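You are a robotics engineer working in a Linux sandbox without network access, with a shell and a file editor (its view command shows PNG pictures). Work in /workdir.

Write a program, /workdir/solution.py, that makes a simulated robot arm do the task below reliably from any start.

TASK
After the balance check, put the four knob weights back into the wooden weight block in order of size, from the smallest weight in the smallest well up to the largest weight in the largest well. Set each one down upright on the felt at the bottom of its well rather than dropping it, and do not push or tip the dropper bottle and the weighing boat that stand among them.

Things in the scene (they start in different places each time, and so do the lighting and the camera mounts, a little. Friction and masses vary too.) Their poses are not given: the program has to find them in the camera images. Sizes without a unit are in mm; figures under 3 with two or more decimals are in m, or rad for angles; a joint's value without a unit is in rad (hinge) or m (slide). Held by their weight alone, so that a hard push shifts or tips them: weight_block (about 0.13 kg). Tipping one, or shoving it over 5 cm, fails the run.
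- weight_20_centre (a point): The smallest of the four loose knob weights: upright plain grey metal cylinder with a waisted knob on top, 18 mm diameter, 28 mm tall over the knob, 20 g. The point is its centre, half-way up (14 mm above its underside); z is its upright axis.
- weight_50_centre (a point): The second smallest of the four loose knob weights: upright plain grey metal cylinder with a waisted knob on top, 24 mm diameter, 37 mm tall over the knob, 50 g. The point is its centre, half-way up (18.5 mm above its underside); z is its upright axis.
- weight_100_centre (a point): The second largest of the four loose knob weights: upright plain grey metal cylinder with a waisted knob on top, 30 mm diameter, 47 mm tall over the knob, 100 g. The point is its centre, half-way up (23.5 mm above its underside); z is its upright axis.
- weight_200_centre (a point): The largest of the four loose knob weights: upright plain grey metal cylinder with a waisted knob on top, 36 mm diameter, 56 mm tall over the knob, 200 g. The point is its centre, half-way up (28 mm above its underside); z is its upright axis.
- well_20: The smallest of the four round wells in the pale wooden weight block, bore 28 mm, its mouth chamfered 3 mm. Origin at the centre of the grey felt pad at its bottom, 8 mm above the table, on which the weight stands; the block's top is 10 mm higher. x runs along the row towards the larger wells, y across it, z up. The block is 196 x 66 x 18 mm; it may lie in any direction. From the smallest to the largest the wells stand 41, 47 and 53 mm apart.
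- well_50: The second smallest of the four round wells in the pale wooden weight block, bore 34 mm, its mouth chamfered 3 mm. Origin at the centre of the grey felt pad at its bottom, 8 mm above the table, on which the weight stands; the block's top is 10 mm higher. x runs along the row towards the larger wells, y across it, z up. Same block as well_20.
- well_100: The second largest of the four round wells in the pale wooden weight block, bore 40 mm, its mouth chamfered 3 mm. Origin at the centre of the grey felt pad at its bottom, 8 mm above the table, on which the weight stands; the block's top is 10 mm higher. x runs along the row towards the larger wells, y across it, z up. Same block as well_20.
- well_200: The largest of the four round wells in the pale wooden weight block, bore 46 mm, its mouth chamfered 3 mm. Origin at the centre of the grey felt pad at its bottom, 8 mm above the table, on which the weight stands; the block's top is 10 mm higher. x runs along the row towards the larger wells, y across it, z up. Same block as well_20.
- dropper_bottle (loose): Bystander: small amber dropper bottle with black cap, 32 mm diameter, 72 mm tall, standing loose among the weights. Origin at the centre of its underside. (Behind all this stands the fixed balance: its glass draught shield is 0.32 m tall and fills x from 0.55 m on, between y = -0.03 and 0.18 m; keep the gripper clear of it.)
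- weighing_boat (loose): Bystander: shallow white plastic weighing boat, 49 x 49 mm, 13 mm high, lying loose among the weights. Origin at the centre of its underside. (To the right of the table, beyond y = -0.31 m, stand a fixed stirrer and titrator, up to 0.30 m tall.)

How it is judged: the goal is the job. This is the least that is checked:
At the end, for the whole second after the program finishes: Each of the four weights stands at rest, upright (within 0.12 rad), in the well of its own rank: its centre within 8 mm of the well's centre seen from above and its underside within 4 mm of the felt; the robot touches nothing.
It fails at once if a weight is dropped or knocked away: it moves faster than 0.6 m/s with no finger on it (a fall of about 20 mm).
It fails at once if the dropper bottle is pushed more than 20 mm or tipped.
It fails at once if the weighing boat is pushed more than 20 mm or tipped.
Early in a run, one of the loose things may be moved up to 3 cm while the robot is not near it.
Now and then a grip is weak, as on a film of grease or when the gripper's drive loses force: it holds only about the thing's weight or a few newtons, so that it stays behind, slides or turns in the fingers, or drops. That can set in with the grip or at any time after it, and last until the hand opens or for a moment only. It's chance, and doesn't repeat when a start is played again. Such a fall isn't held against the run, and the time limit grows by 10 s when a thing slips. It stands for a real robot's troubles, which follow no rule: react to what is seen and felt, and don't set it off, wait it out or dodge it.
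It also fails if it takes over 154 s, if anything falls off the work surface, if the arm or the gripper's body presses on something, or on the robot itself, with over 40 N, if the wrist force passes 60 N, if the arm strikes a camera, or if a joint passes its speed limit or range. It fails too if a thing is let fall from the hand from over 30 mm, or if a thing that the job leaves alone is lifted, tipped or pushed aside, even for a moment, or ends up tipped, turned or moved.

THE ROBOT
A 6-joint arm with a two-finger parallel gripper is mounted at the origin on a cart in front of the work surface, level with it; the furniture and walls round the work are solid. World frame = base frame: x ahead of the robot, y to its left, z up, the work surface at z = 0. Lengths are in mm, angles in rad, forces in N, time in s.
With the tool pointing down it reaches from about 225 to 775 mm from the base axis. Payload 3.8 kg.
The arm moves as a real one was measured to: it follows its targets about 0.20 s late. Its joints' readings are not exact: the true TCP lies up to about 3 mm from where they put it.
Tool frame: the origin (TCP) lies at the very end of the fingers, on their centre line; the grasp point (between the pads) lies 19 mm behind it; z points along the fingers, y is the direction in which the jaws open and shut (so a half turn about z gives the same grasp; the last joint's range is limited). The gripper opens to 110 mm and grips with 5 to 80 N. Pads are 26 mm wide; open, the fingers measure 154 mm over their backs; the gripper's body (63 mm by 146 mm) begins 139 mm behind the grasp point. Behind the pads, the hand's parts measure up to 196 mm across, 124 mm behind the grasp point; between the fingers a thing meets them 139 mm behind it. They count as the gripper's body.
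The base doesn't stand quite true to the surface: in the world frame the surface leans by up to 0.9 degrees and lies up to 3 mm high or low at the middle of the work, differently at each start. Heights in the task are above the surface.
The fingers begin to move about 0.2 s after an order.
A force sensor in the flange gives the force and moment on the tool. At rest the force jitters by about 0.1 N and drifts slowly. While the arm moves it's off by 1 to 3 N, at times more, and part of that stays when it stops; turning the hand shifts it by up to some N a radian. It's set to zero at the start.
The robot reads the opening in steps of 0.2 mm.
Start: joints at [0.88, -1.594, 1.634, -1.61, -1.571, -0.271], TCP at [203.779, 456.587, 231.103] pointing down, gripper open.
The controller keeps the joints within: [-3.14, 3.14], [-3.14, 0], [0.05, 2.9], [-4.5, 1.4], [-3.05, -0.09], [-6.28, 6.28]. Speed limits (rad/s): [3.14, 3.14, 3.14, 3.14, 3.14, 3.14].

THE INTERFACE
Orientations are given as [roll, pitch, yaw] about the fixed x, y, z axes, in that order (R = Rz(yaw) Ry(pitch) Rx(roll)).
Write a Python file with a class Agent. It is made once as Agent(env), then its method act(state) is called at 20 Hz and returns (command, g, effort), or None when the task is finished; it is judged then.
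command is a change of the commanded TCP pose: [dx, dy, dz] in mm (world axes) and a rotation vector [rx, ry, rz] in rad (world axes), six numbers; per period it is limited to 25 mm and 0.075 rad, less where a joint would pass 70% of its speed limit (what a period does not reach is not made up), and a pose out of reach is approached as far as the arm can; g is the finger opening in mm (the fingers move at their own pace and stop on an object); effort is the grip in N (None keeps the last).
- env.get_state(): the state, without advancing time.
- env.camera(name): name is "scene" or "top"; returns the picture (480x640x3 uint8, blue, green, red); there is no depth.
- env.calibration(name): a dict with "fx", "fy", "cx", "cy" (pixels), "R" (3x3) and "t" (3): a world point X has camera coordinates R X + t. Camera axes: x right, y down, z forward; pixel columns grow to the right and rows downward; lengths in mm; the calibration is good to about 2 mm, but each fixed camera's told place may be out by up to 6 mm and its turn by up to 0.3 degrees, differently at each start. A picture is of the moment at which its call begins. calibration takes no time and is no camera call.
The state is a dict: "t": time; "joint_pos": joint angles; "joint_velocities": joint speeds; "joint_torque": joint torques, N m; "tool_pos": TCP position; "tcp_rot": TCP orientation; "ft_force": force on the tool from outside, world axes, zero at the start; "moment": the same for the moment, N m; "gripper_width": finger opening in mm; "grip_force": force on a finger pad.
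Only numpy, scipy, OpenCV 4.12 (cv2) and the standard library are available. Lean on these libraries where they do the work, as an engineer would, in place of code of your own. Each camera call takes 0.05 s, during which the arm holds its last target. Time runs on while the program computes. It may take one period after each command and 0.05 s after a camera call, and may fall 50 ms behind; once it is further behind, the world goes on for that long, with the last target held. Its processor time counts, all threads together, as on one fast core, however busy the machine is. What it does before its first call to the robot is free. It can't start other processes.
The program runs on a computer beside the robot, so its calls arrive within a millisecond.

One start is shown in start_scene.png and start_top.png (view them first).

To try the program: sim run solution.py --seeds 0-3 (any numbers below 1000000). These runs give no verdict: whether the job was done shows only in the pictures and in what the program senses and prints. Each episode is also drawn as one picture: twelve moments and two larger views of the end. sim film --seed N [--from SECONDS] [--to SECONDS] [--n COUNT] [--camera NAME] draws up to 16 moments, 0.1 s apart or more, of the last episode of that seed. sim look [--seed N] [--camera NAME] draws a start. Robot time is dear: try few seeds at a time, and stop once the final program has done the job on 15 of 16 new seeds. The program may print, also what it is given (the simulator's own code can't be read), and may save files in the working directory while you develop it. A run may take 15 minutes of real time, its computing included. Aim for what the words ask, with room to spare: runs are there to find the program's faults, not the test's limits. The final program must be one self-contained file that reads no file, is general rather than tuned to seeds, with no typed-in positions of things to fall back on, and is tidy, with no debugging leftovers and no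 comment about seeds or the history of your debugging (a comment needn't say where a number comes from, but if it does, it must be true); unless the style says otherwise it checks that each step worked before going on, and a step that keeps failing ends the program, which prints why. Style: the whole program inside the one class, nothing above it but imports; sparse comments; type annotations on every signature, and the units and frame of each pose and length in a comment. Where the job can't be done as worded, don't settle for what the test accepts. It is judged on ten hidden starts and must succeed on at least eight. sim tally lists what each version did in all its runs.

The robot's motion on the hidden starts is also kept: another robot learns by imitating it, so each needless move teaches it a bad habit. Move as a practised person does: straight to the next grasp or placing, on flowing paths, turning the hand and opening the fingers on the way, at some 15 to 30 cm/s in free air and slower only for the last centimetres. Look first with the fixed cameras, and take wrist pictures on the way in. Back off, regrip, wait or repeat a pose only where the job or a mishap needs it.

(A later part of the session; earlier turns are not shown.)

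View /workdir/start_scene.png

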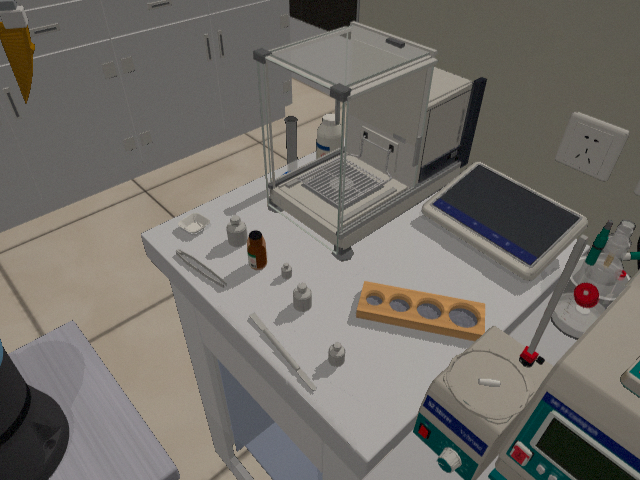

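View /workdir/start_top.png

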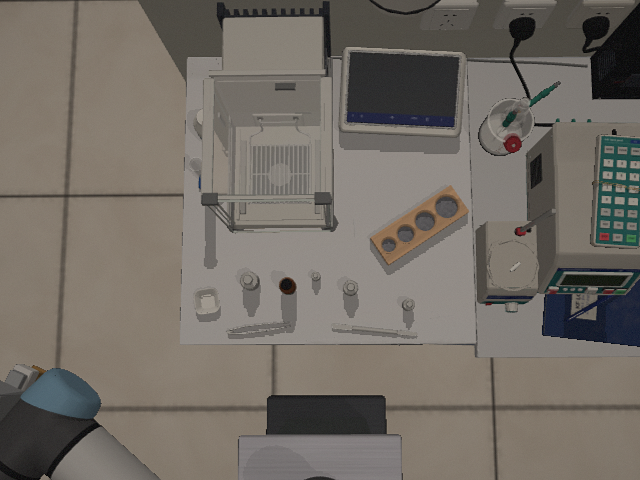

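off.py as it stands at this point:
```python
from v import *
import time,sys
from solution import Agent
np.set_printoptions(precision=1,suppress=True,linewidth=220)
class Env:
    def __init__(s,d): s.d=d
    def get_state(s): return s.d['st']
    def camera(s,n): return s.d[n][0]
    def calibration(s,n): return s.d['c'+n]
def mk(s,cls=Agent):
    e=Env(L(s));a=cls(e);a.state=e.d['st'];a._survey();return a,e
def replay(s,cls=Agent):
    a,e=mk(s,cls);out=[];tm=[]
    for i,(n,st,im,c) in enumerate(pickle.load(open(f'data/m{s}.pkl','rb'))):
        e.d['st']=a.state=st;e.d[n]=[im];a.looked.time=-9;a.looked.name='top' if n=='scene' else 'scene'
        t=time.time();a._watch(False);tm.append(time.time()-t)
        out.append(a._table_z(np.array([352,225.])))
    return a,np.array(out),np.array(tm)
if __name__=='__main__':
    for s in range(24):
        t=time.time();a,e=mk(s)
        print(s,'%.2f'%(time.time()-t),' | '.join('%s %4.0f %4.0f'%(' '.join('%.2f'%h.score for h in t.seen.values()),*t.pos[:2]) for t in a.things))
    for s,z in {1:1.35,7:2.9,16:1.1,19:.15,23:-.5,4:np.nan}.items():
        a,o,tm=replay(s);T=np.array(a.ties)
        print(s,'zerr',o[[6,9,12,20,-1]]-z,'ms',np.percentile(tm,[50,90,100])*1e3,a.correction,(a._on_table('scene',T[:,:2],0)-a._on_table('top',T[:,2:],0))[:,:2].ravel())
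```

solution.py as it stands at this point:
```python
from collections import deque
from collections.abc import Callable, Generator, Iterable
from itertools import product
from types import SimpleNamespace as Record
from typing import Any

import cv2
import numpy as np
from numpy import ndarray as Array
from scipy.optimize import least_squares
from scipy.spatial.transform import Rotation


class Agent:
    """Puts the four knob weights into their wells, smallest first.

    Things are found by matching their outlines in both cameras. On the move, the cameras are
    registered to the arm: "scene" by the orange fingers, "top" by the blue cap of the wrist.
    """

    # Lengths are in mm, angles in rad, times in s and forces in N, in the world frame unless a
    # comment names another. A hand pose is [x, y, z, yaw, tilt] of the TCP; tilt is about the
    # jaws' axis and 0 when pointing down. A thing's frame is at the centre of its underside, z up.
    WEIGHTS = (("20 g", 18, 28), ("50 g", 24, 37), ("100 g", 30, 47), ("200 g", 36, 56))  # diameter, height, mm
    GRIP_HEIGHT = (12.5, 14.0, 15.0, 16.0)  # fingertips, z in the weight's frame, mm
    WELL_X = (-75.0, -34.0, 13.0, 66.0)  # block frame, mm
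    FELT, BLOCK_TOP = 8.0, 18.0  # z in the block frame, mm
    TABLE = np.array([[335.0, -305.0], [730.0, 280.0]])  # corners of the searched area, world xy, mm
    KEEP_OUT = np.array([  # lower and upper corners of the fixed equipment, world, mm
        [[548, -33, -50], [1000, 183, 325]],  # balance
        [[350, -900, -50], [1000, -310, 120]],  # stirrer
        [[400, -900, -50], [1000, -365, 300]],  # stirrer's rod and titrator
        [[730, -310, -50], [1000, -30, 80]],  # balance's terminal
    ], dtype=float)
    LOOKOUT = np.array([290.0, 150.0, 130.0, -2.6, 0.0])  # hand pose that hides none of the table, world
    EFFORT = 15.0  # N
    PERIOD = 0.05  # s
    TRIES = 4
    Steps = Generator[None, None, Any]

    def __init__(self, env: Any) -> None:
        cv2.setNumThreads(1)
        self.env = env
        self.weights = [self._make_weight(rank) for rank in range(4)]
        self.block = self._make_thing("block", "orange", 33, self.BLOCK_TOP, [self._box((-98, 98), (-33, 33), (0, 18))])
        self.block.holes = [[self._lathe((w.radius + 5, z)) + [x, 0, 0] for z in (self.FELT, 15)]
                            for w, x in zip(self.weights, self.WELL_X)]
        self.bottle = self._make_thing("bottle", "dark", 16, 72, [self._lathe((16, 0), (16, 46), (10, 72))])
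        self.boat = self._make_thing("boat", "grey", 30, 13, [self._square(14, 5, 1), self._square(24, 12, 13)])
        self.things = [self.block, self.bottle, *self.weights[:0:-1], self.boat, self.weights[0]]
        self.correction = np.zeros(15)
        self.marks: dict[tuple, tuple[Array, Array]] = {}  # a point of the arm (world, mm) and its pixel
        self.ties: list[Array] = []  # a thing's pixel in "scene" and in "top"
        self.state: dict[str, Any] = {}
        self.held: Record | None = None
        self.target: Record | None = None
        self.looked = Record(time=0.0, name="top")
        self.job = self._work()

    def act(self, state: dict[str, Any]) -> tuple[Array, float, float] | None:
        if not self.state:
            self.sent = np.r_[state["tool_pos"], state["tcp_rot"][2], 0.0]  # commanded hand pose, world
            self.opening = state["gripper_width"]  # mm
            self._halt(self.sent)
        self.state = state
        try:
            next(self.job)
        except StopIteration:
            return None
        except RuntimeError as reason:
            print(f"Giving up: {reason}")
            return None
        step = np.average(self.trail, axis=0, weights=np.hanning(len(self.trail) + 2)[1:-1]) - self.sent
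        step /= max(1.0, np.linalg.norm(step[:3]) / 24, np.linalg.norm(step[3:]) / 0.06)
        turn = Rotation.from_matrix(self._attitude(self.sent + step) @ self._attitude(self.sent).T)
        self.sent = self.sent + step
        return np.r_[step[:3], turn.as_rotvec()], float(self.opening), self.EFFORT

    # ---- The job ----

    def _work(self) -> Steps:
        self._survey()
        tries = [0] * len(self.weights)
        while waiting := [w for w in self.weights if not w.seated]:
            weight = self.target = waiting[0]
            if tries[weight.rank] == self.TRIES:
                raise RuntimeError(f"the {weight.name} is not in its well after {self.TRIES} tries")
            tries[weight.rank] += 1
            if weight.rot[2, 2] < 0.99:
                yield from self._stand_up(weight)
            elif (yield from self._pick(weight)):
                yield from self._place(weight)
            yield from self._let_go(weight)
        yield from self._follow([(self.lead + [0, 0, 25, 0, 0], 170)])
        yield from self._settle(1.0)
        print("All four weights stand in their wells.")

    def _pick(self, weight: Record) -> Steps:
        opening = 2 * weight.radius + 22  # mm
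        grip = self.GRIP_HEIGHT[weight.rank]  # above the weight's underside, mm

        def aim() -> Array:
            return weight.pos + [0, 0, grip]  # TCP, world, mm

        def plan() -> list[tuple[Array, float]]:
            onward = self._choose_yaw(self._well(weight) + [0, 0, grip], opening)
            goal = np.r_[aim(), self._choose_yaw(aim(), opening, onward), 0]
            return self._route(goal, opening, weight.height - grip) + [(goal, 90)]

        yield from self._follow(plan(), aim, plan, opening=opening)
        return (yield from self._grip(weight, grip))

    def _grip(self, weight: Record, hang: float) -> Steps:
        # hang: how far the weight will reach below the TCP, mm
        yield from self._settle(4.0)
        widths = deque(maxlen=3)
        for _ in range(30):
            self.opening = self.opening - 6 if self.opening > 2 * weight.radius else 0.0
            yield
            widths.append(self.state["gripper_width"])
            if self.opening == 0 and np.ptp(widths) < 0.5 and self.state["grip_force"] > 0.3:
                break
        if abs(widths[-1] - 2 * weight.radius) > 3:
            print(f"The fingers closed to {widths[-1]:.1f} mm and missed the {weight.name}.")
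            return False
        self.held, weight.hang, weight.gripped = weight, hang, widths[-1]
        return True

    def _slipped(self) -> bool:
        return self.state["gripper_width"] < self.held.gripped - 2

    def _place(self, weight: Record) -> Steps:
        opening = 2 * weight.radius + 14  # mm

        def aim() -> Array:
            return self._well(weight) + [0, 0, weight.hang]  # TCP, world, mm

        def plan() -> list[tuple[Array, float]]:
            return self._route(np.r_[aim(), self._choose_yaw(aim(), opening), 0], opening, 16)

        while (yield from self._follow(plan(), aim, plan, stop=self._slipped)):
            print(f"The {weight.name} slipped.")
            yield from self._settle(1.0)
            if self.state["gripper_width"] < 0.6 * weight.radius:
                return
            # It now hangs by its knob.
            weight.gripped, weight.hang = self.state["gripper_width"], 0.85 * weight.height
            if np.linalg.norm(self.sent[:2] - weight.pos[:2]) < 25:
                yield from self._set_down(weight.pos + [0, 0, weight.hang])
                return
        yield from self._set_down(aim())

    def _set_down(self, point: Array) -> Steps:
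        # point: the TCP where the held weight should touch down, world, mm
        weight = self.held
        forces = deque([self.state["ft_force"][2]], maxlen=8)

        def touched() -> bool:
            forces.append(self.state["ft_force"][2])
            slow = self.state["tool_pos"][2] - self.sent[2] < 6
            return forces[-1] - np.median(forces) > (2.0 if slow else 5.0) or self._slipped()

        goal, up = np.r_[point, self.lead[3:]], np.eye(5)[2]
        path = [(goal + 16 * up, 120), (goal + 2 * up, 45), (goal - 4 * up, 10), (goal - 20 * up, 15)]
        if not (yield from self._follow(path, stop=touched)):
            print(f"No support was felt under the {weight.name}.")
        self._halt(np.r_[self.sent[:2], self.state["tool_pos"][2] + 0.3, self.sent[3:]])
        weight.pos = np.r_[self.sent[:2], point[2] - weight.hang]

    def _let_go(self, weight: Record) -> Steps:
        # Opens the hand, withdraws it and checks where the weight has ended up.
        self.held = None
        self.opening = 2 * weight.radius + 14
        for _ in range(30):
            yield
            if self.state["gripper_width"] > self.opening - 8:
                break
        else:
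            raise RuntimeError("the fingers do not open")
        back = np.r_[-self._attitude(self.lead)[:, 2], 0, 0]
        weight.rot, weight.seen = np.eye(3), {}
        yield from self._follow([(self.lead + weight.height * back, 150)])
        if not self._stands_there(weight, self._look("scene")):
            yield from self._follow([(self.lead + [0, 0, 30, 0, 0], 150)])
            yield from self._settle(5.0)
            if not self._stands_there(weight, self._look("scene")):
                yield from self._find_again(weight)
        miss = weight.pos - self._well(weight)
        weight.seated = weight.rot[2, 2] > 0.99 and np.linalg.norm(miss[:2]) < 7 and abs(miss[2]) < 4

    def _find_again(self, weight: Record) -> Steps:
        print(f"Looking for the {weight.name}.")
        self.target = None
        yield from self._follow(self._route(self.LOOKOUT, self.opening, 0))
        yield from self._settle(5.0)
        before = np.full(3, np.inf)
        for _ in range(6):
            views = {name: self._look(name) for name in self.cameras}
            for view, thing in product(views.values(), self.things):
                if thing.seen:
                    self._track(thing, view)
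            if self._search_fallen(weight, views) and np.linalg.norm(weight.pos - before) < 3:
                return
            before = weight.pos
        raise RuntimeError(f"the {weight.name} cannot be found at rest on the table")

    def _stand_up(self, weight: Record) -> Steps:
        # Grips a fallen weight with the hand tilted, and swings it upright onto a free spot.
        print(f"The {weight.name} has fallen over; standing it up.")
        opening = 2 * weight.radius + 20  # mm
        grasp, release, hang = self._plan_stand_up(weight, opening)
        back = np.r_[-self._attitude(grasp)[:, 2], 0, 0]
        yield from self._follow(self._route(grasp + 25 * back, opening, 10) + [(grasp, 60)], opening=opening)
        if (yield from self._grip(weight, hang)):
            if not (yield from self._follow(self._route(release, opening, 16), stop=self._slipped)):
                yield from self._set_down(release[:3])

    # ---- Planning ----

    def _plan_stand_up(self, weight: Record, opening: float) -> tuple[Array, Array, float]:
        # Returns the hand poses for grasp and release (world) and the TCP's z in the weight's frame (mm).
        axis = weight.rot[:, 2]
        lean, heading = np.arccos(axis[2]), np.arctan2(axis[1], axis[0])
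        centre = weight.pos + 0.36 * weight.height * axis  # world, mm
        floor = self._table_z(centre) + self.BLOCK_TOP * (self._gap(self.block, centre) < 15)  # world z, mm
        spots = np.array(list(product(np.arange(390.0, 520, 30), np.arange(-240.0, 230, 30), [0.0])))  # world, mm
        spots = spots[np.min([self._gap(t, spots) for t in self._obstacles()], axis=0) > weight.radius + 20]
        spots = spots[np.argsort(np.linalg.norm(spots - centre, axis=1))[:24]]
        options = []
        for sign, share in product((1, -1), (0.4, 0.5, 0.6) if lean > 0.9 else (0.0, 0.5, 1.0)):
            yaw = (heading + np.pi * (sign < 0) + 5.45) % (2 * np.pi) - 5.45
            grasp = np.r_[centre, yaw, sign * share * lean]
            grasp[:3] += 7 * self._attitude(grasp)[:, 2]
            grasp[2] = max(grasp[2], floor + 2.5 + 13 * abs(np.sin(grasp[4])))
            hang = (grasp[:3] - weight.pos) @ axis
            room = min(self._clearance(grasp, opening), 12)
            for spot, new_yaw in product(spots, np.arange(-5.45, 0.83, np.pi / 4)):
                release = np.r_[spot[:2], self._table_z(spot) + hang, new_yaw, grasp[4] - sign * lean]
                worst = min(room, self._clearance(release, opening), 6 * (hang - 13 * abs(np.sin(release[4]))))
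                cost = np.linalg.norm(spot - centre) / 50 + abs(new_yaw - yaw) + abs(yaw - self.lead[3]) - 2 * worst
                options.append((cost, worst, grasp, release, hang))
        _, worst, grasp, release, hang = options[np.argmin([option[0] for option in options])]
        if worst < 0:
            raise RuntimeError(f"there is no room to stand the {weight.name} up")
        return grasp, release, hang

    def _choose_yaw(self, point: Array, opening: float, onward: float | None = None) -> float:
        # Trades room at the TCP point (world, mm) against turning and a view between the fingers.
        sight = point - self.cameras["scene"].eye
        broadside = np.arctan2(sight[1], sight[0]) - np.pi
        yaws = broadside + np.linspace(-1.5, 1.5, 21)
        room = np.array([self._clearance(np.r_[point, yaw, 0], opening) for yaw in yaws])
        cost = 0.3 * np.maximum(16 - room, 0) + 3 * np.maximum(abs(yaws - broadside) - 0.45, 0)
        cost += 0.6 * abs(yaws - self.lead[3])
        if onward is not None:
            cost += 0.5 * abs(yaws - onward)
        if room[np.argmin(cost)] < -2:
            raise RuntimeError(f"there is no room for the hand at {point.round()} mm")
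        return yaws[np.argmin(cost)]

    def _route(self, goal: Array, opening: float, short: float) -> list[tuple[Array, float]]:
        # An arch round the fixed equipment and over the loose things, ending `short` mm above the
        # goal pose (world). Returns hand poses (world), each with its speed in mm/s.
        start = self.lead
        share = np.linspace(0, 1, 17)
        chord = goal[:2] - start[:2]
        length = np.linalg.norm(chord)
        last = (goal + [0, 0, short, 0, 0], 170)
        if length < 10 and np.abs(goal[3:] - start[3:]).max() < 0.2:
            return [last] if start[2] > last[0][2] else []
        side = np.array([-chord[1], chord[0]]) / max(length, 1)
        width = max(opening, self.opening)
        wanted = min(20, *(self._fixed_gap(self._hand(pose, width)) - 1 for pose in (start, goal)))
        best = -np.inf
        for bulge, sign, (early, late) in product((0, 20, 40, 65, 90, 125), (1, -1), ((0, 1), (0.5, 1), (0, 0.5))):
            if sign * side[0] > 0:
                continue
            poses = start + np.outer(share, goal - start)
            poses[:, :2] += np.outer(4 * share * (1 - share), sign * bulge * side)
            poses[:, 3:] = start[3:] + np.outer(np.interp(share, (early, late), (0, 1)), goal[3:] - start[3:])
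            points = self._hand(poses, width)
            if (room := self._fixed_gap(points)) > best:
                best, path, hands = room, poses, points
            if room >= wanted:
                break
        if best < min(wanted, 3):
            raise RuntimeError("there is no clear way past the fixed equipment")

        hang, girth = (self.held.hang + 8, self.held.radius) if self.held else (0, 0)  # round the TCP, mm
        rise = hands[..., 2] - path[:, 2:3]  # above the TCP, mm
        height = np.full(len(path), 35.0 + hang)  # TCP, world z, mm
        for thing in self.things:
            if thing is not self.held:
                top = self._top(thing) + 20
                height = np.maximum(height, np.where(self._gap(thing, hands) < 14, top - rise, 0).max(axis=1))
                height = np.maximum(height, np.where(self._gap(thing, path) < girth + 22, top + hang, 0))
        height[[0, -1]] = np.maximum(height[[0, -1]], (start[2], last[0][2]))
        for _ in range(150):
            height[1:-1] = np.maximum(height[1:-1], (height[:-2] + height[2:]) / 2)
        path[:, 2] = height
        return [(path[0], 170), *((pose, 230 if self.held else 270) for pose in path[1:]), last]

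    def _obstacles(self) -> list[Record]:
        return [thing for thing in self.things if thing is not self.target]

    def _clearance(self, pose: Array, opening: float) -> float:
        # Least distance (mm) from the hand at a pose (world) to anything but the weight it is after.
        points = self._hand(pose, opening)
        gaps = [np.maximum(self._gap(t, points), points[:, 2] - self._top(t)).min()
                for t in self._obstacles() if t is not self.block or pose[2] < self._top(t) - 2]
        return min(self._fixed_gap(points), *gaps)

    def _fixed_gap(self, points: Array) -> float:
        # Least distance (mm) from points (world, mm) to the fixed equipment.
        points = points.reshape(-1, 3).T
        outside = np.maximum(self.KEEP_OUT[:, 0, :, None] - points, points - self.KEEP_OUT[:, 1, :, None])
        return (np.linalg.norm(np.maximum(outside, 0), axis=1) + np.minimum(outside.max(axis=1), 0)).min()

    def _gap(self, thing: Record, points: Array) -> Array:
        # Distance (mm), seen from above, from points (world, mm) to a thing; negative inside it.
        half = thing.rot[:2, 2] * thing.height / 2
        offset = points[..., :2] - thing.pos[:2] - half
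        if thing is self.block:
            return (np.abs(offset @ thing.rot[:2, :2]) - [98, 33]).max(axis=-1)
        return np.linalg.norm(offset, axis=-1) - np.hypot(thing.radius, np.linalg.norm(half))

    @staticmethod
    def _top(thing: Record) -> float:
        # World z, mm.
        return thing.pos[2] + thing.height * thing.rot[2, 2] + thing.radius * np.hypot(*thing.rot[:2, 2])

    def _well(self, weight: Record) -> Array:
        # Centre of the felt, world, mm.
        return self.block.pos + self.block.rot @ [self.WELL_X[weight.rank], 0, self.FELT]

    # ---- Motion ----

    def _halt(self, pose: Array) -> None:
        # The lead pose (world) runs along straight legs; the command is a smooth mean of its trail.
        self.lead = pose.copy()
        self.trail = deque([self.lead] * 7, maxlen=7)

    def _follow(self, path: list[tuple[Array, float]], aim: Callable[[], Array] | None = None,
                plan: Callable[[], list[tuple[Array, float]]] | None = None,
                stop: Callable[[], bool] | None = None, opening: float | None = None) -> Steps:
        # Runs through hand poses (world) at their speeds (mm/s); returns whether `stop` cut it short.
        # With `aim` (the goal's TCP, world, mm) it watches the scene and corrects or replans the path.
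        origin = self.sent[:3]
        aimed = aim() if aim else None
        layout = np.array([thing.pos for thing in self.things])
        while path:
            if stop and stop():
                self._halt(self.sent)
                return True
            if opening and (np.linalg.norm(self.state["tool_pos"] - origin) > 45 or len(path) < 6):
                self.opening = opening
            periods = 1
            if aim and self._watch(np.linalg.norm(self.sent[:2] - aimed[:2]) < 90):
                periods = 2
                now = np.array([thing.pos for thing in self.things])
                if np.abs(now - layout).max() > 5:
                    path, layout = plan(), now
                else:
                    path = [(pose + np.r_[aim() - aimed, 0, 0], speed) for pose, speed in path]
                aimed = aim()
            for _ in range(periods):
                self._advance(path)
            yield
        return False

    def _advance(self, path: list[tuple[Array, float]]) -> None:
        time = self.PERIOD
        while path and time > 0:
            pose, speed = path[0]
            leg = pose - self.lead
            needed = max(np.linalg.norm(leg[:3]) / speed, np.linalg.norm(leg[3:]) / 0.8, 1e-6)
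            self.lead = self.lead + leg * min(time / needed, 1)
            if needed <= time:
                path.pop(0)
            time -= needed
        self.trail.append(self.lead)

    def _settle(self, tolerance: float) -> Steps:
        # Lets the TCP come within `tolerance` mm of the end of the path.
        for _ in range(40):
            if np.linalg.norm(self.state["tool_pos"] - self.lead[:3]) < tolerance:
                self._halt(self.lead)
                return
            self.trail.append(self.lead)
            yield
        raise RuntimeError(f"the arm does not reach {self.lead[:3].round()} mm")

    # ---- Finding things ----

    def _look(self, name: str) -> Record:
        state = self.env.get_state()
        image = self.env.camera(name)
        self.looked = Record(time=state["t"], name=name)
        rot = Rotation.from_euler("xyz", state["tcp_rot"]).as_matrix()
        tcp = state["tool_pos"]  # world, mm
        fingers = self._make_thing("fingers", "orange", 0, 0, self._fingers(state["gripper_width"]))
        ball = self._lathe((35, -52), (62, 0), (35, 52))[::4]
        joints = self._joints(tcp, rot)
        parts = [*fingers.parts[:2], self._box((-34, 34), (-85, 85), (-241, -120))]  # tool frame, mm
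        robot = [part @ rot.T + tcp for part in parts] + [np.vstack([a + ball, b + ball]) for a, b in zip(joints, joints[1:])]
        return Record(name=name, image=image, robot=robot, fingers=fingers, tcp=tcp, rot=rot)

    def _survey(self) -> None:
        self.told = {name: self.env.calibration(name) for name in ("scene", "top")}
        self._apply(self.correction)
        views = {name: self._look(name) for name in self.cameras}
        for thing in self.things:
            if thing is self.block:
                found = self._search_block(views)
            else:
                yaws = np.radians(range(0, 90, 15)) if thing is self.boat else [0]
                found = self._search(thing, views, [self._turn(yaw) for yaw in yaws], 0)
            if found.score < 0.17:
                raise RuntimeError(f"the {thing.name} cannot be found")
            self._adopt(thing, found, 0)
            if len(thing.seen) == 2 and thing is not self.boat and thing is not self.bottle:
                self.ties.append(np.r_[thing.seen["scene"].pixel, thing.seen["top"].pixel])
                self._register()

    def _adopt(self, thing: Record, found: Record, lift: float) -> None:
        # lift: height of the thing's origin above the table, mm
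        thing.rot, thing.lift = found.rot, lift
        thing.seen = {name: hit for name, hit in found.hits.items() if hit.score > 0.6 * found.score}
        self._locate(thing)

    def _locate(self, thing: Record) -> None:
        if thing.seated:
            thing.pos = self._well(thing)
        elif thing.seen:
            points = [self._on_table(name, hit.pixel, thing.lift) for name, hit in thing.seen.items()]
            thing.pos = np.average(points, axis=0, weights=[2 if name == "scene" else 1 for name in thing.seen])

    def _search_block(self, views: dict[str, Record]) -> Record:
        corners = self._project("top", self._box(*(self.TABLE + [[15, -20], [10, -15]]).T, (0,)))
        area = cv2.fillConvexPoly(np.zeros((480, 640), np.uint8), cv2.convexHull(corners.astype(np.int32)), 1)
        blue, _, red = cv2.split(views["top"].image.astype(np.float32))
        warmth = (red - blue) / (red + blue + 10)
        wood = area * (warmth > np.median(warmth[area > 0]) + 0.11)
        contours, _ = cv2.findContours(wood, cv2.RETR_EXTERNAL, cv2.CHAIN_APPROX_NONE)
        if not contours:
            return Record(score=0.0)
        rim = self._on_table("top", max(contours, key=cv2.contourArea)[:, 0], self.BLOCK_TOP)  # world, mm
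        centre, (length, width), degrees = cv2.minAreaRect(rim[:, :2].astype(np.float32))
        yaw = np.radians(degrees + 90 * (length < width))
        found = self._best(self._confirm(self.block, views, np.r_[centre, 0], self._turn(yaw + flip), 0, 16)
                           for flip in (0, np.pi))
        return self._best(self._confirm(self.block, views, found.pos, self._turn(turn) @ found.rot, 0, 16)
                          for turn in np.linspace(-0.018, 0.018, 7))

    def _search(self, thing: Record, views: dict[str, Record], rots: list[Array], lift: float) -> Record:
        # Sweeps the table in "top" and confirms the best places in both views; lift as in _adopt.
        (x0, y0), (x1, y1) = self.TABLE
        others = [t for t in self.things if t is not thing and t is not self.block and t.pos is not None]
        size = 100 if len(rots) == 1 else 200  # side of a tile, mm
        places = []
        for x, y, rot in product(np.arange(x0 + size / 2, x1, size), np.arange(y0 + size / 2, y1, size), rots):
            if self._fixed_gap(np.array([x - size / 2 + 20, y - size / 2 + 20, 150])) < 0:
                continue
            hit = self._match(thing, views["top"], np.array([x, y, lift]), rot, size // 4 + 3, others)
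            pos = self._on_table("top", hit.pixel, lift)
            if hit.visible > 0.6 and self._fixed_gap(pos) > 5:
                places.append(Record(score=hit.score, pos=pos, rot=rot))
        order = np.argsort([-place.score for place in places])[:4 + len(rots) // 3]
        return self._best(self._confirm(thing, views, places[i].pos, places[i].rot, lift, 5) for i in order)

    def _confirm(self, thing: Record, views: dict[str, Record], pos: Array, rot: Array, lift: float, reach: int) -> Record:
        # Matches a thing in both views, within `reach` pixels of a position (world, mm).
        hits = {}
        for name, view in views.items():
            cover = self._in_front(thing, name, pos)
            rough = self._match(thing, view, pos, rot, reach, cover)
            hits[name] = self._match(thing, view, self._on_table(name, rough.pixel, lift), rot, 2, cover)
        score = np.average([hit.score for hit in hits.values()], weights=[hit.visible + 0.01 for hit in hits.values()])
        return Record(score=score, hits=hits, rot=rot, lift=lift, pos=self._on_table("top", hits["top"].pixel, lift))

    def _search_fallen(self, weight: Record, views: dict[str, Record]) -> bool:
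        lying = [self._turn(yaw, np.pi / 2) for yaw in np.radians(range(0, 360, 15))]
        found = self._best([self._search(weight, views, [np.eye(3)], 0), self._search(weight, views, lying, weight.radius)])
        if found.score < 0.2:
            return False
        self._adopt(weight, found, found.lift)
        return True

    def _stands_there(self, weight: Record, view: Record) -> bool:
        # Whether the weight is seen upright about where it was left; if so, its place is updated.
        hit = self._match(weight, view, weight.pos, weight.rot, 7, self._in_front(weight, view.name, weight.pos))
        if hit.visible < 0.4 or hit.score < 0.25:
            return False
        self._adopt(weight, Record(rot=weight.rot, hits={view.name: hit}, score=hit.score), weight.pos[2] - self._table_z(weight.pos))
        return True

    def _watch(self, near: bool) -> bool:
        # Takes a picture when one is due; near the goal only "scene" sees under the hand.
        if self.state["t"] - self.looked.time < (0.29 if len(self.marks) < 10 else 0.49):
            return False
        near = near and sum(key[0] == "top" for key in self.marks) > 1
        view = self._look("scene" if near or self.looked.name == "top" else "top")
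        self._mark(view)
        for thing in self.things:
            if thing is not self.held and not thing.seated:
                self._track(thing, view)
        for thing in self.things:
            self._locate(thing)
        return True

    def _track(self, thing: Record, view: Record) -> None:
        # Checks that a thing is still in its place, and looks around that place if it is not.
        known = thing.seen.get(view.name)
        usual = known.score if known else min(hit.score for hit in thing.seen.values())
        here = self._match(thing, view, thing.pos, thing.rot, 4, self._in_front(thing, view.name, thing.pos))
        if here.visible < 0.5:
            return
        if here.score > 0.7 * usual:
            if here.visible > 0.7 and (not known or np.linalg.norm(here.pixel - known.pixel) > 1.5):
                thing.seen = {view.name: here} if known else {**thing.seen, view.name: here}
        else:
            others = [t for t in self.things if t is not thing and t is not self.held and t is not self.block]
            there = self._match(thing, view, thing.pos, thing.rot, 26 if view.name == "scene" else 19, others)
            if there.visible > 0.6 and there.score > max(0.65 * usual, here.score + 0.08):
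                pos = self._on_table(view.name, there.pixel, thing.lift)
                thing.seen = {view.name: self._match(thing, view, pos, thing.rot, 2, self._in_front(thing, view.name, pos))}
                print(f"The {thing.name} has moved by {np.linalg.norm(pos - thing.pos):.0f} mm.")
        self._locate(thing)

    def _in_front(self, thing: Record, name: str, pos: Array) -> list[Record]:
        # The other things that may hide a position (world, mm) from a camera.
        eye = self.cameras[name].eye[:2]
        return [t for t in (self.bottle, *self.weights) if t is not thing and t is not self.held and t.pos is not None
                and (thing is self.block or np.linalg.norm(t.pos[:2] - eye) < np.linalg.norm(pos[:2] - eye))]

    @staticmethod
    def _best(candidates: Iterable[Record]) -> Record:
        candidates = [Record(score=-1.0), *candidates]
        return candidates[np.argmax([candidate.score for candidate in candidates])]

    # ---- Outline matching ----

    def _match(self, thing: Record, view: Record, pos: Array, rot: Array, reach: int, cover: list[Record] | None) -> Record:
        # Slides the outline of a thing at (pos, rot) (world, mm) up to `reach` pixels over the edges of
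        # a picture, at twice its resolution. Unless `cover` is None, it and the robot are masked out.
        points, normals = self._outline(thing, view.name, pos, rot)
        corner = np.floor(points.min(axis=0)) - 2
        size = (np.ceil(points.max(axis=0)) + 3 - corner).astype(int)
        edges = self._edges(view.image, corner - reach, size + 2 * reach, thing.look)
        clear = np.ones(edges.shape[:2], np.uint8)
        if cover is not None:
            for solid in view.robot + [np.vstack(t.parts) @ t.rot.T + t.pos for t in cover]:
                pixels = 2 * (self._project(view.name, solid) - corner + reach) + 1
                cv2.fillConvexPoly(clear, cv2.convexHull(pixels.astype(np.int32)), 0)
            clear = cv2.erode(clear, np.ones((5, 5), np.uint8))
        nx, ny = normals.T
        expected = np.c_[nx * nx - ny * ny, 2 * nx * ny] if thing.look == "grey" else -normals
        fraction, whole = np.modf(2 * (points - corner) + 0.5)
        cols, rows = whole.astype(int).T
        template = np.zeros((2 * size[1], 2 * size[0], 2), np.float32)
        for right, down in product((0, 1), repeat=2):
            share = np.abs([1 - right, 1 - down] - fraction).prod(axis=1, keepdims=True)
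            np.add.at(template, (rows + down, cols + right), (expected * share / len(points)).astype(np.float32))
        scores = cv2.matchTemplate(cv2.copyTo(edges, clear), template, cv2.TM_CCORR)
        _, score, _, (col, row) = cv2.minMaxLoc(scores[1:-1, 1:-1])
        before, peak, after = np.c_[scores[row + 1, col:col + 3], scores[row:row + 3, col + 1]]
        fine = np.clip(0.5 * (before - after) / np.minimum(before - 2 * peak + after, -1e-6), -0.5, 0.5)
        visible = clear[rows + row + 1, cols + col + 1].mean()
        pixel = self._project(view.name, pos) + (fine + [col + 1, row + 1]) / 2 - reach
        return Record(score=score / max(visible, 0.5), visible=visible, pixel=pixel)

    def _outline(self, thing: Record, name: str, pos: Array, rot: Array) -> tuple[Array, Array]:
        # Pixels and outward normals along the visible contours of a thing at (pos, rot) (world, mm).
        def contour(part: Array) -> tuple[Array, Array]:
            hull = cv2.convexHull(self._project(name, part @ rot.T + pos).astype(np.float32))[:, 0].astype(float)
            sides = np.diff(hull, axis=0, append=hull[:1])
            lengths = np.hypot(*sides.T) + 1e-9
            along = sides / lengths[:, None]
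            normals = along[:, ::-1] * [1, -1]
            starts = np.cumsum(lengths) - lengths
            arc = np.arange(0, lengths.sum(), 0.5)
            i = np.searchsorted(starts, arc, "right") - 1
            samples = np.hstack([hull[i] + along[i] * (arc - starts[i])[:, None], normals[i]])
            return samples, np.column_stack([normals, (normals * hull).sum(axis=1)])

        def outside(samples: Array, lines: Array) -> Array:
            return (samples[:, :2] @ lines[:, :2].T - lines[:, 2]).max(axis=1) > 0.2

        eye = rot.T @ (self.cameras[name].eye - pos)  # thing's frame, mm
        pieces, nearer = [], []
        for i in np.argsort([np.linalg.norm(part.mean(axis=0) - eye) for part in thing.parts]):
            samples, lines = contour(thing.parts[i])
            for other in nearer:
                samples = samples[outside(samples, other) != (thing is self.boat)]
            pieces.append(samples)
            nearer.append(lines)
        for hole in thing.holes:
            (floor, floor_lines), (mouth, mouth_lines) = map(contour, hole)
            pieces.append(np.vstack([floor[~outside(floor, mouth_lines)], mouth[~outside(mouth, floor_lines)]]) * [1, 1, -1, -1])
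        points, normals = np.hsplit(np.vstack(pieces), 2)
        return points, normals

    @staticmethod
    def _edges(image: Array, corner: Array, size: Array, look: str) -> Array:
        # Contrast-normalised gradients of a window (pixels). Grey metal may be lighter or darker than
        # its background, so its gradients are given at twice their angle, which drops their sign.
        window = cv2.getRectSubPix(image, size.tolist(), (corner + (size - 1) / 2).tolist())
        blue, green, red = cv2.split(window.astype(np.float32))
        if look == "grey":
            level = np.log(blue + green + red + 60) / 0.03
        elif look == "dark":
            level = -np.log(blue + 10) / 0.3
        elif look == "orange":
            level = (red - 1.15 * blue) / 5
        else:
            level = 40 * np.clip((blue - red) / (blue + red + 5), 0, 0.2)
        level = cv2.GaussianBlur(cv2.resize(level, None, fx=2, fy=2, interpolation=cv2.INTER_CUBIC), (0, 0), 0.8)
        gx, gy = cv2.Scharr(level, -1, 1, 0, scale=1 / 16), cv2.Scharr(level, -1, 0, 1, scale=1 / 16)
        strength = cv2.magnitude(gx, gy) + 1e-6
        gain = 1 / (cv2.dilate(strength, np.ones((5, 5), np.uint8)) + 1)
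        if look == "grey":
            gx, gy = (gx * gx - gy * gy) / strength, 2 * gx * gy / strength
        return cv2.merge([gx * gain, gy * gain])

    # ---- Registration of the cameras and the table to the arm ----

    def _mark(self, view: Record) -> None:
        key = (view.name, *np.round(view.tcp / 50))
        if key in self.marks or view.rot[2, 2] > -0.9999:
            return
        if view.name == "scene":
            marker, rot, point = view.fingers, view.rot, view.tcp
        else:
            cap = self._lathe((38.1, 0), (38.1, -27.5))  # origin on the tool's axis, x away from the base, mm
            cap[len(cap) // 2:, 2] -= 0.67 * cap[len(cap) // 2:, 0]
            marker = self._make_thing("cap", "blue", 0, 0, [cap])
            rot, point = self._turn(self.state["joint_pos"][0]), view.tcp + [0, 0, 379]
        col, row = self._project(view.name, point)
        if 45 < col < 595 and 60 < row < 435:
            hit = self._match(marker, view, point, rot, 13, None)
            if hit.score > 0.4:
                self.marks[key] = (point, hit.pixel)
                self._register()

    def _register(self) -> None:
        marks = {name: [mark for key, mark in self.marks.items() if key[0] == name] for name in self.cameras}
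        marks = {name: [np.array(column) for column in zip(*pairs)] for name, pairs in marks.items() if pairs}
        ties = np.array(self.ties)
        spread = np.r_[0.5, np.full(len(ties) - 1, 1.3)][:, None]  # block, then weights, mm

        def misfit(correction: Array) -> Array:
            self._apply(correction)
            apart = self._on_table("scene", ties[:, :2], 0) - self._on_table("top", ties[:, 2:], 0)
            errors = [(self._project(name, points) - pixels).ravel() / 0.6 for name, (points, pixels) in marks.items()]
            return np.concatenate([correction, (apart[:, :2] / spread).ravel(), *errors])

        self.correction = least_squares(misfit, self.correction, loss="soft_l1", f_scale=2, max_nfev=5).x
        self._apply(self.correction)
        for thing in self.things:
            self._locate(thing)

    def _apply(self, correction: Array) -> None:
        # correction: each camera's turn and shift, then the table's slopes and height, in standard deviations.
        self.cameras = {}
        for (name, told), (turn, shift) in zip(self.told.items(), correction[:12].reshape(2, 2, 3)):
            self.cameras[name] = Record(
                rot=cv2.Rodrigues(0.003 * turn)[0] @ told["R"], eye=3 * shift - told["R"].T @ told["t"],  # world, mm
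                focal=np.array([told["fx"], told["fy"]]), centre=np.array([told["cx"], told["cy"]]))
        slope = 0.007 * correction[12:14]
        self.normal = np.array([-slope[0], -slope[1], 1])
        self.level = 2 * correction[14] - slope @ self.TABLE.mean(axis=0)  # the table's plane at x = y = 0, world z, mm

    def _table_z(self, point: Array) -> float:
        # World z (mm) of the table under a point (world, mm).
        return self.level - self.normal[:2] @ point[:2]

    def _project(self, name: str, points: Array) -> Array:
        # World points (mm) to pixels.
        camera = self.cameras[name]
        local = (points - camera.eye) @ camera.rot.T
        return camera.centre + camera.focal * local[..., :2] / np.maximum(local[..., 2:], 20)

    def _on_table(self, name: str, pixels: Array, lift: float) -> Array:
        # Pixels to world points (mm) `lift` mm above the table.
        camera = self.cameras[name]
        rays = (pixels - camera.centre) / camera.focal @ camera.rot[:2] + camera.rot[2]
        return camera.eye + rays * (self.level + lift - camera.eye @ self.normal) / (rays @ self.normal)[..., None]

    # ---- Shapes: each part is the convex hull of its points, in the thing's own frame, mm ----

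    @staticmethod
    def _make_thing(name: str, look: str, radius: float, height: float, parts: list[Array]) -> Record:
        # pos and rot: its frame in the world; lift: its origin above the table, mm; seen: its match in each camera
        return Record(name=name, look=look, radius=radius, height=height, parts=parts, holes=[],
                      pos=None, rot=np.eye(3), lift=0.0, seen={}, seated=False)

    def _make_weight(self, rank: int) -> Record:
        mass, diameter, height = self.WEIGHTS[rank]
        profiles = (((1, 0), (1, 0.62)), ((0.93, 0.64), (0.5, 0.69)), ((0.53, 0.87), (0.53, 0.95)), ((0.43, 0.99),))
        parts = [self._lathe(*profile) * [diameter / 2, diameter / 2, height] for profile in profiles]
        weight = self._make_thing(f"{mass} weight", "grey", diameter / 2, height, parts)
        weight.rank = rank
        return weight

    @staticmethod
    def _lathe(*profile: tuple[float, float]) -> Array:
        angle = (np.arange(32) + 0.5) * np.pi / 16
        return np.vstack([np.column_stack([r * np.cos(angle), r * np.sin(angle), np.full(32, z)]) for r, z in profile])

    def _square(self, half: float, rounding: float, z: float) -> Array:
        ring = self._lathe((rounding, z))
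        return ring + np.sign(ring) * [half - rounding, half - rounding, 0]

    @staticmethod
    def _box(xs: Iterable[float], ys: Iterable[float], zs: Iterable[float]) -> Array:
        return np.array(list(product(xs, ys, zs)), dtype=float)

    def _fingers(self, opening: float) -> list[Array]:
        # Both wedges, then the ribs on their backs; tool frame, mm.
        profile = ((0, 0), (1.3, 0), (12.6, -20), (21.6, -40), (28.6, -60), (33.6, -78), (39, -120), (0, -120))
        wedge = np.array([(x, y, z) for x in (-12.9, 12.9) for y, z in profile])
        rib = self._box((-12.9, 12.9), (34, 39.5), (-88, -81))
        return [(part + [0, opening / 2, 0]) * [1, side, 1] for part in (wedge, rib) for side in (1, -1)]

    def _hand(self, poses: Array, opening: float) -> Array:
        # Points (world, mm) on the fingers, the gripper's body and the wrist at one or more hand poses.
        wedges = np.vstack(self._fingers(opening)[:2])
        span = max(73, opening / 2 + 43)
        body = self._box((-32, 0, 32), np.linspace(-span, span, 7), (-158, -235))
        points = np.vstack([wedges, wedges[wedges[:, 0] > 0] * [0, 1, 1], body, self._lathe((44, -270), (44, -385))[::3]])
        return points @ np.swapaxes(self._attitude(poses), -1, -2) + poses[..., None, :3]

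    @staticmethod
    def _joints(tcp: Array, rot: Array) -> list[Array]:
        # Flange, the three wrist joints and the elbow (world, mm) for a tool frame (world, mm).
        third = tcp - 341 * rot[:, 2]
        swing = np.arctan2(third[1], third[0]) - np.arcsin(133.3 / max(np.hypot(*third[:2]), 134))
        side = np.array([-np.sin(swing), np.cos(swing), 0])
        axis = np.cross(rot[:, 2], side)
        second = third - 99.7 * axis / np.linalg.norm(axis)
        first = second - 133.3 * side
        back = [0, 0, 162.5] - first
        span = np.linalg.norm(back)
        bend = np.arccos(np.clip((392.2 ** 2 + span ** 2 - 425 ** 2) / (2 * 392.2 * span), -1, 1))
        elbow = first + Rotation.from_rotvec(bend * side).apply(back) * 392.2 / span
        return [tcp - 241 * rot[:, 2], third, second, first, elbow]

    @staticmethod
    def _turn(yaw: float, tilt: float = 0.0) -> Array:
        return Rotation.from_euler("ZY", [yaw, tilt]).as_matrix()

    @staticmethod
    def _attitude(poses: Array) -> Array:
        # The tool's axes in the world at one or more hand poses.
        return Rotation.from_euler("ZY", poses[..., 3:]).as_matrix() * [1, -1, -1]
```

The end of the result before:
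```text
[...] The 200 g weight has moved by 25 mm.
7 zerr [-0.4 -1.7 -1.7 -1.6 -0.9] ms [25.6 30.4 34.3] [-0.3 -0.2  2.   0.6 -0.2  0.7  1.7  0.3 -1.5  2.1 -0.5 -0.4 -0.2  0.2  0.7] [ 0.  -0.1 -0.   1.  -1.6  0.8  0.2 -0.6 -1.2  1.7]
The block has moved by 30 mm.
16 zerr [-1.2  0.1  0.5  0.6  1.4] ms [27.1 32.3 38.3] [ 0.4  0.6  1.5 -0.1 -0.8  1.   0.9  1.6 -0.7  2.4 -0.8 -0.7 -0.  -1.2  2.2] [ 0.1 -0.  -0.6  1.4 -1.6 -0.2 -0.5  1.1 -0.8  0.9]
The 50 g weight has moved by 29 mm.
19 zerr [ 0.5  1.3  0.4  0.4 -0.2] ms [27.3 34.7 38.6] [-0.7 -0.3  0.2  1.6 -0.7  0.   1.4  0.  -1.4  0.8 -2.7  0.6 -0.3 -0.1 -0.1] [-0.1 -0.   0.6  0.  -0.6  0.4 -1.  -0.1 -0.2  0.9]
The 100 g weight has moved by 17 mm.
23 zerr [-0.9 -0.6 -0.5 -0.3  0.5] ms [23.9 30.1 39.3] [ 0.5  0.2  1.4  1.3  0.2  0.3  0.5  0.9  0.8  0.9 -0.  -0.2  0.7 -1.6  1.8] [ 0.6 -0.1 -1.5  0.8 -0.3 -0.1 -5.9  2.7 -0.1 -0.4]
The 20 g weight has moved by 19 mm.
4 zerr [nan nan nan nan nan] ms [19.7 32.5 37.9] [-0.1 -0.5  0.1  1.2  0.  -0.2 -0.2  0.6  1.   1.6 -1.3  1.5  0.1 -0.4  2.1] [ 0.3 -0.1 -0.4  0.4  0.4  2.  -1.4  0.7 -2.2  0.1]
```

```bash
cd /workdir; cat > ed.py <<'E'
import re
class Ed:
    def __enter__(s): s.t=open('solution.py').read(); return s
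    def r(s,a,b):
        assert s.t.count(a)==1,(s.t.count(a),a); s.t=s.t.replace(a,b)
    def fn(s,name,new):
        m=re.search(r'(    @staticmethod\n)?    def %s\(.*?\n\n(?=    (def |@|# ----))'%name,s.t,re.S); s.t=s.t[:m.start()]+(new.strip('\n')+'\n\n' if new else '')+s.t[m.end():]
    def __exit__(s,e,*a):
        if e is None: open('solution.py','w').write(s.t)
E
python3 - <<'E'
from ed import *
with Ed() as e:
    e.fn('_search','''
    def _search(self, thing: Record, views: dict[str, Record], rots: list[Array], lift: float) -> Record:
        # Sweeps the table tile by tile and confirms the best places; lift as in _adopt.
        (x0, y0), (x1, y1) = self.TABLE
        others = [t for t in self.things if t is not thing and t.pos is not None]
        size = 100 if thing.look == "grey" and len(rots) == 1 else 200  # side of a tile, mm
        names = ["top"] if thing is self.boat or thing is self.bottle else list(views)
        tile = np.mgrid[-size / 2:size / 2:2, -size / 2:size / 2:2, 0:1].reshape(3, -1).T
        places = []
        for x, y in product(np.arange(x0 + size / 2, x1, size), np.arange(y0 + size / 2, y1, size)):
            centre = np.array([x, y, self._table_z(np.array([x, y])) + lift])
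            grid = centre + tile
            grid = grid[(grid[:, :2] < self.KEEP_OUT[0, 0, :2] - thing.radius).any(axis=1)]
            for other in others:
                if self._gap(other, centre) < size:
                    grid = grid[self._gap(other, grid) > thing.radius - 6]
            for rot in rots if len(grid) else ():
                total = sum(self._scores_at(thing, views[name], centre, rot, grid) for name in names)
                places.append(Record(score=total.max(), pos=grid[total.argmax()], rot=rot))
        order = np.argsort([-place.score for place in places])[:4 + len(rots) // 3]
        return self._best(self._confirm(thing, views, places[i].pos, places[i].rot, lift, 4 if len(names) > 1 else 6)
                          for i in order)

    def _scores_at(self, thing: Record, view: Record, centre: Array, rot: Array, grid: Array) -> Array:
        # How well a thing matches at, or within a pixel of, positions round a centre (world, mm).
        shifts = self._project(view.name, grid) - self._project(view.name, centre)
        reach = int(np.abs(shifts).max()) + 2
        scores = cv2.dilate(self._match(thing, view, centre, rot, reach, None).scores, np.ones((5, 5), np.uint8))
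        cols, rows = np.rint(2 * (shifts + reach)).astype(int).T
        return scores[rows, cols]
''')
    e.r("visible=visible, pixel=pixel)","visible=visible, pixel=pixel, scores=scores)")
    e.fn('_track','''
    def _track(self, thing: Record, view: Record) -> None:
        # Checks that a thing is still in its place, and looks around that place if it is not.
        known = thing.seen.get(view.name)
        usual = thing.usual.get(view.name, min(thing.usual.values()))
        here = self._match(thing, view, thing.pos, thing.rot, 4, self._in_front(thing, view.name, thing.pos))
        if here.visible < 0.5:
            return
        if here.score > 0.75 * usual and not (known and np.linalg.norm(here.pixel - known.pixel) > 1.3):
            if here.visible > 0.7:
                thing.seen.setdefault(view.name, here)
            return
        others = [t for t in self.things if t is not thing and t is not self.held and t is not self.block]
        there = self._match(thing, view, thing.pos, thing.rot, 26 if view.name == "scene" else 19, others)
        pos = self._on_table(view.name, there.pixel, thing.lift)
        there = self._refine(thing, view, pos, thing.rot)
        if there.visible > 0.6 and there.score > max(0.65 * usual, here.score - 0.02):
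            thing.seen, thing.rot = {view.name: there}, there.rot
            self._locate(thing)

    def _refine(self, thing: Record, view: Record, pos: Array, rot: Array) -> Record:
        # Matches a thing close to (pos, rot) (world, mm), turning it too unless it is round.
        def attempt(turned: Array) -> Record:
            return Record(rot=turned, **vars(self._match(thing, view, pos, turned, 5, cover)))

        cover = self._in_front(thing, view.name, pos)
        best = attempt(rot)
        for step in {"block": (0.04, -0.04, 0.012, -0.012), "boat": (0.15, -0.15)}.get(thing.name, ()):
            while (hit := attempt(self._turn(step) @ best.rot)).score > best.score:
                best, pos = hit, self._on_table(view.name, hit.pixel, thing.lift)
        return best
''')
    e.r("""0.6 * found.score}
""","""0.6 * found.score}
        thing.usual = {name: hit.score for name, hit in thing.seen.items()}
""")
    e.r("seen={}, seated","seen={}, usual={}, seated")
E
export OPENBLAS_NUM_THREADS=1; python3 off.py | tail -20
python3 - <<'E'
import cProfile,pstats
from off import *
cProfile.run('mk(20)','/tmp/p');pstats.Stats('/tmp/p').sort_stats('cumtime').print_stats(16)
E
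cat > hook.txt <<'E'

Base = Agent
class Agent(Base):
    def __init__(s, env):
        super().__init__(env); s.L=[]; s.V=[]; s.ph=''
        import time; s.id=time.time_ns(); np.set_printoptions(precision=1,suppress=True,linewidth=200)
    def P(s,*a): print('%.2f'%s.state['t'],*a)
    def dump(s):
        import pickle; pickle.dump((s.L,s.V,s.told),open('/workdir/data/r%d.pkl'%s.id,'wb'))
    def act(s, st):
        if not s.L: print('id',s.id)
        r=super().act(st)
        s.L.append((st['t'],*st['tool_pos'],*s.sent,*st['ft_force'],st['gripper_width'],st['grip_force'],s.opening))
        if r is None or np.linalg.norm(st['ft_force'])>30: s.dump()
        return r
    def _look(s,n):
        st=s.env.get_state(); v=super()._look(n)
        import sys
        if sys._getframe(1).f_code.co_name!='_watch' and len(s.V)<60: s.V.append((n,st,v.image))
        return v
    def _survey(s):
        super()._survey(); s.P('survey',*['%s %.2f %s'%(t.name[:4],min(t.usual.values()),t.pos[:2].round()) for t in s.things])
    def _track(s,t,v):
        p=t.pos.copy();R=t.rot; super()._track(t,v)
        if np.linalg.norm(p-t.pos)>3: s.P('moved',t.name,v.name,t.pos-p,'%.2f'%(t.rot@R.T)[1,0],'%.2f %.2f'%(t.seen[v.name].score,t.seen[v.name].visible))
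    def _grip(s,w,h):
        r=yield from super()._grip(w,h); s.g='grip %.2f %s w%.1f'%(s.state['t'],s.sent,s.state['gripper_width']); return r
    def _set_down(s,p):
        yield from super()._set_down(p); s.n=len(s.L); s.g+=' | down dz %.1f yaw %.1f'%(s.state['tool_pos'][2]-p[2],s.sent[3])
    def _stands_there(s,w,v):
        hit = s._match(w, v, w.pos, w.rot, 7, s._in_front(w, v.name, w.pos)); p=w.pos
        r=super()._stands_there(w,v); F=np.array(s.L[-40:])[:,9:12]
        s.P(w.name[:4],s.g,'F',np.ptp(F,axis=0),'| stands',r,'%.2f %.2f'%(hit.score,hit.visible),w.pos-p); return r
    def _search_fallen(s,w,v):
        r=super()._search_fallen(w,v); s.P('fallen',r,w.pos,w.rot[:,2],w.usual); return r
E
cat > go.sh <<'E'
cat solution.py hook.txt $2 > dev.py; sim run dev.py --seeds $1
E
sh go.sh 0
```

```text
10 1.27 0.79 0.76  604 -209 | 0.47 0.55  461    8 | 0.45 0.50  417  211 | 0.45 0.43  461  157 | 0.45 0.40  406 -176 | 0.25 0.49  437   78 | 0.45 0.40  432  -61
11 1.32 0.73 0.74  563 -206 | 0.48 0.53  459  145 | 0.44 0.46  396 -174 | 0.43 0.44  436  -77 | 0.42 0.40  431   64 | 0.52 0.54  402  220 | 0.29 0.21  461   -1
12 1.28 0.74 0.76  575 -195 | 0.48 0.56  467  154 | 0.51 0.47  438  -60 | 0.49 0.50  414  211 | 0.50 0.44  430   66 | 0.46 0.42  397 -166 | 0.45 0.32  465    9
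13 1.23 0.80 0.76  601 -197 | 0.48 0.56  410 -163 | 0.50 0.51  432  -63 | 0.46 0.50  410  227 | 0.50 0.44  430   72 | 0.41 0.40  466   -6 | 0.45 0.42  468  157
14 1.36 0.72 0.76  598 -202 | 0.45 0.55  407 -178 | 0.45 0.53  457  153 | 0.44 0.49  433  -57 | 0.41 0.44  436   81 | 0.34 0.51  461    9 | 0.36 0.39  415  222
15 1.26 0.73 0.71  591 -200 | 0.47 0.55  436   79 | 0.49 0.46  462   -7 | 0.41 0.45  459  153 | 0.47 0.43  431  -64 | 0.29 0.36  407 -171 | 0.45 0.39  415  207
16 1.21 0.81 0.77  588 -206 | 0.50 0.58  454  153 | 0.48 0.51  431   75 | 0.54 0.45  418  206 | 0.49 0.41  469   -6 | 0.42 0.45  399 -177 | 0.44 0.32  444  -74
17 1.20 0.74 0.68  596 -209 | 0.48 0.52  427   84 | 0.40 0.49  409  215 | 0.41 0.45  463  139 | 0.44 0.41  410 -167 | 0.45 0.51  427  -69 | 0.36 0.34  464    4
18 1.16 0.76 0.71  583 -200 | 0.52 0.55  425  217 | 0.47 0.53  413 -182 | 0.46 0.46  431  -67 | 0.46 0.42  471    4 | 0.47 0.51  443   78 | 0.42 0.41  462  138
19 1.25 0.76 0.74  579 -193 | 0.52 0.56  455  158 | 0.49 0.48  407 -171 | 0.42 0.46  409  223 | 0.47 0.50  431   75 | 0.30 0.40  460    1 | 0.45 0.41  425  -76
20 1.26 0.72 0.70  578 -209 | 0.49 0.55  414  205 | 0.33 0.38  432   58 | 0.33 0.31  409 -176 | 0.28 0.33  464  141 | 0.41 0.49  470  -12 | 0.36 0.19  434  -71
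21 1.28 0.72 0.76  601 -201 | 0.54 0.57  465   -2 | 0.49 0.52  472  153 | 0.52 0.43  438  -64 | 0.50 0.44  447   68 | 0.43 0.56  404 -172 | 0.44 0.42  421  230
22 1.25 0.71 0.79  577 -210 | 0.47 0.59  406 -174 | 0.48 0.48  433   69 | 0.47 0.43  413  227 | 0.48 0.41  432  -74 | 0.37 0.44  450  148 | 0.39 0.39  462   -6
23 1.32 0.73 0.75  593 -203 | 0.52 0.54  464  145 | 0.41 0.40  418  222 | 0.48 0.33  427  -67 | 0.42 0.24  466    3 | 0.42 0.45  411 -186 | 0.35 0.34  428   69
1 zerr [0.3 0.6 0.5 0.6 1.2] ms [25.6 32.2 39.1] [ 0.1  0.3  0.8 -0.3  0.3  0.4  0.5 -0.5 -0.4  2.1 -1.8  0.3 -0.7  0.   0.8] [-0.  -0.1 -1.4  0.2  0.4  0.5 -1.2  0.9  0.3  1.4]
7 zerr [-0.8 -1.9 -1.6 -1.6 -1. ] ms [25.8 33.7 43.5] [-0.2  0.   1.9  0.8 -0.2  0.7  1.9  0.3 -1.5  2.2 -0.5 -0.4  0.3  0.5  0.8] [ 0.1 -0.   0.4  1.3 -1.4  0.9 -1.7 -1.4 -1.1  1.7]
16 zerr [-1.3 -0.1  0.3  0.5  1.2] ms [27.2 33.8 59.1] [ 0.5  0.6  1.5 -0.2 -0.8  1.   1.   1.6 -0.7  2.4 -0.7 -0.7  0.1 -1.2  2.2] [ 0.2  0.  -0.5  1.4 -1.5 -0.1 -0.8  0.8 -1.   0.8]
19 zerr [ 0.5  1.4  0.4  0.4 -0.2] ms [29.  36.3 52. ] [-0.7 -0.3  0.2  1.6 -0.7  0.   1.4  0.  -1.4  0.8 -2.7  0.6 -0.3 -0.1 -0.1] [-0.1 -0.   0.6  0.  -0.5  0.4 -1.  -0.2 -0.2  0.9]
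23 zerr [-0.6 -0.4 -0.2 -0.1  0.8] ms [25.7 31.3 42.7] [ 0.5  0.2  1.4  1.3  0.2  0.2  0.4  0.9  0.8  0.8  0.  -0.2  0.6 -1.6  1.8] [ 0.3  0.  -1.7  0.7 -0.6 -0.1 -0.3  1.2 -0.3 -0.5]
4 zerr [nan nan nan nan nan] ms [19.7 32.9 33.7] [-0.1 -0.5  0.1  1.2  0.  -0.2 -0.2  0.6  1.   1.7 -1.3  1.5  0.1 -0.5  2.1] [ 0.3 -0.1 -0.3  0.3 -0.1  2.  -1.3  0.8 -2.1  0.2]
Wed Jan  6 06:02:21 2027    /tmp/p

         207927 function calls (207850 primitive calls) in 1.359 seconds

   Ordered by: cumulative time
   List reduced from 365 to 16 due to restriction <16>

   ncalls  tottime  percall  cumtime  percall filename:lineno(function)
        1    0.000    0.000    1.359    1.359 {built-in method builtins.exec}
        1    0.000    0.000    1.359    1.359 <string>:1(<module>)
        1    0.000    0.000    1.359    1.359 /workdir/off.py:10(mk)
        1    0.001    0.001    1.356    1.356 /workdir/solution.py:408(_survey)
      331    0.059    0.000    1.218    0.004 /workdir/solution.py:570(_match)
        6    0.012    0.002    1.102    0.184 /workdir/solution.py:456(_search)
      113    0.001    0.000    0.865    0.008 {built-in method builtins.sum}
      304    0.001    0.000    0.864    0.003 /workdir/solution.py:472(<genexpr>)
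      191    0.010    0.000    0.863    0.005 /workdir/solution.py:478(_scores_at)
      331    0.717    0.002    0.717    0.002 {matchTemplate}
        8    0.000    0.000    0.400    0.050 /workdir/solution.py:563(_best)
       35    0.001    0.000    0.398    0.011 /workdir/solution.py:486(_confirm)
        1    0.002    0.002    0.209    0.209 /workdir/solution.py:439(_search_block)
      331    0.018    0.000    0.200    0.001 /workdir/solution.py:599(_outline)
       32    0.000    0.000    0.198    0.006 /workdir/solution.py:475(<genexpr>)
        8    0.000    0.000    0.155    0.019 /workdir/solution.py:453(<genexpr>)


seed 0: ran (17.23 s, 6.43 s of it while the program computed)
  peaks (forces smoothed over 0.04 s; joint_speed as a share of its limit): {'wrist_N': 8.27, 'joint_speed': 0.28}
  printed:
    id 1799215342902017186
    0.00 survey bloc 0.70 [ 592. -211.] bott 0.49 [473.   1.] 200  0.46 [443.  62.] 100  0.45 [429. -78.] 50 g 0.40 [423. 225.] boat 0.40 [ 407. -179.] 20 g 0.39 [463. 154.]
    4.43 moved block scene [ 9.7 13.1  0.1] -0.00 0.76 1.00
    7.68 20 g grip 4.13 [460.5 153.   15.9  -2.5   0. ] w15.2 | down dz -0.9 yaw -2.2 F [3.1 3.  9.4] | stands False 0.13 1.00 [0. 0. 0.]
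    8.33 20 g grip 4.13 [460.5 153.   15.9  -2.5   0. ] w15.2 | down dz -0.9 yaw -2.2 F [ 2.6  2.1 10. ] | stands False 0.17 1.00 [0. 0. 0.]
    Looking for the 20 g weight.
    10.43 fallen True [417.4 210.9  13.8] [0. 1. 0.] {'scene': np.float64(0.32919055223464966), 'top': np.float64(0.270654559135437)}
    10.43 fallen True [418.2 210.7  13.8] [0. 1. 0.] {'scene': np.float64(0.34471848607063293), 'top': np.float64(0.274307519197464)}
    The 20 g weight has fallen over; standing it up.
    Giving up: there is no room to stand the 20 g weight up
seed 0 drawn, picture: /workdir/pics/film_36_0.png
1 run
```

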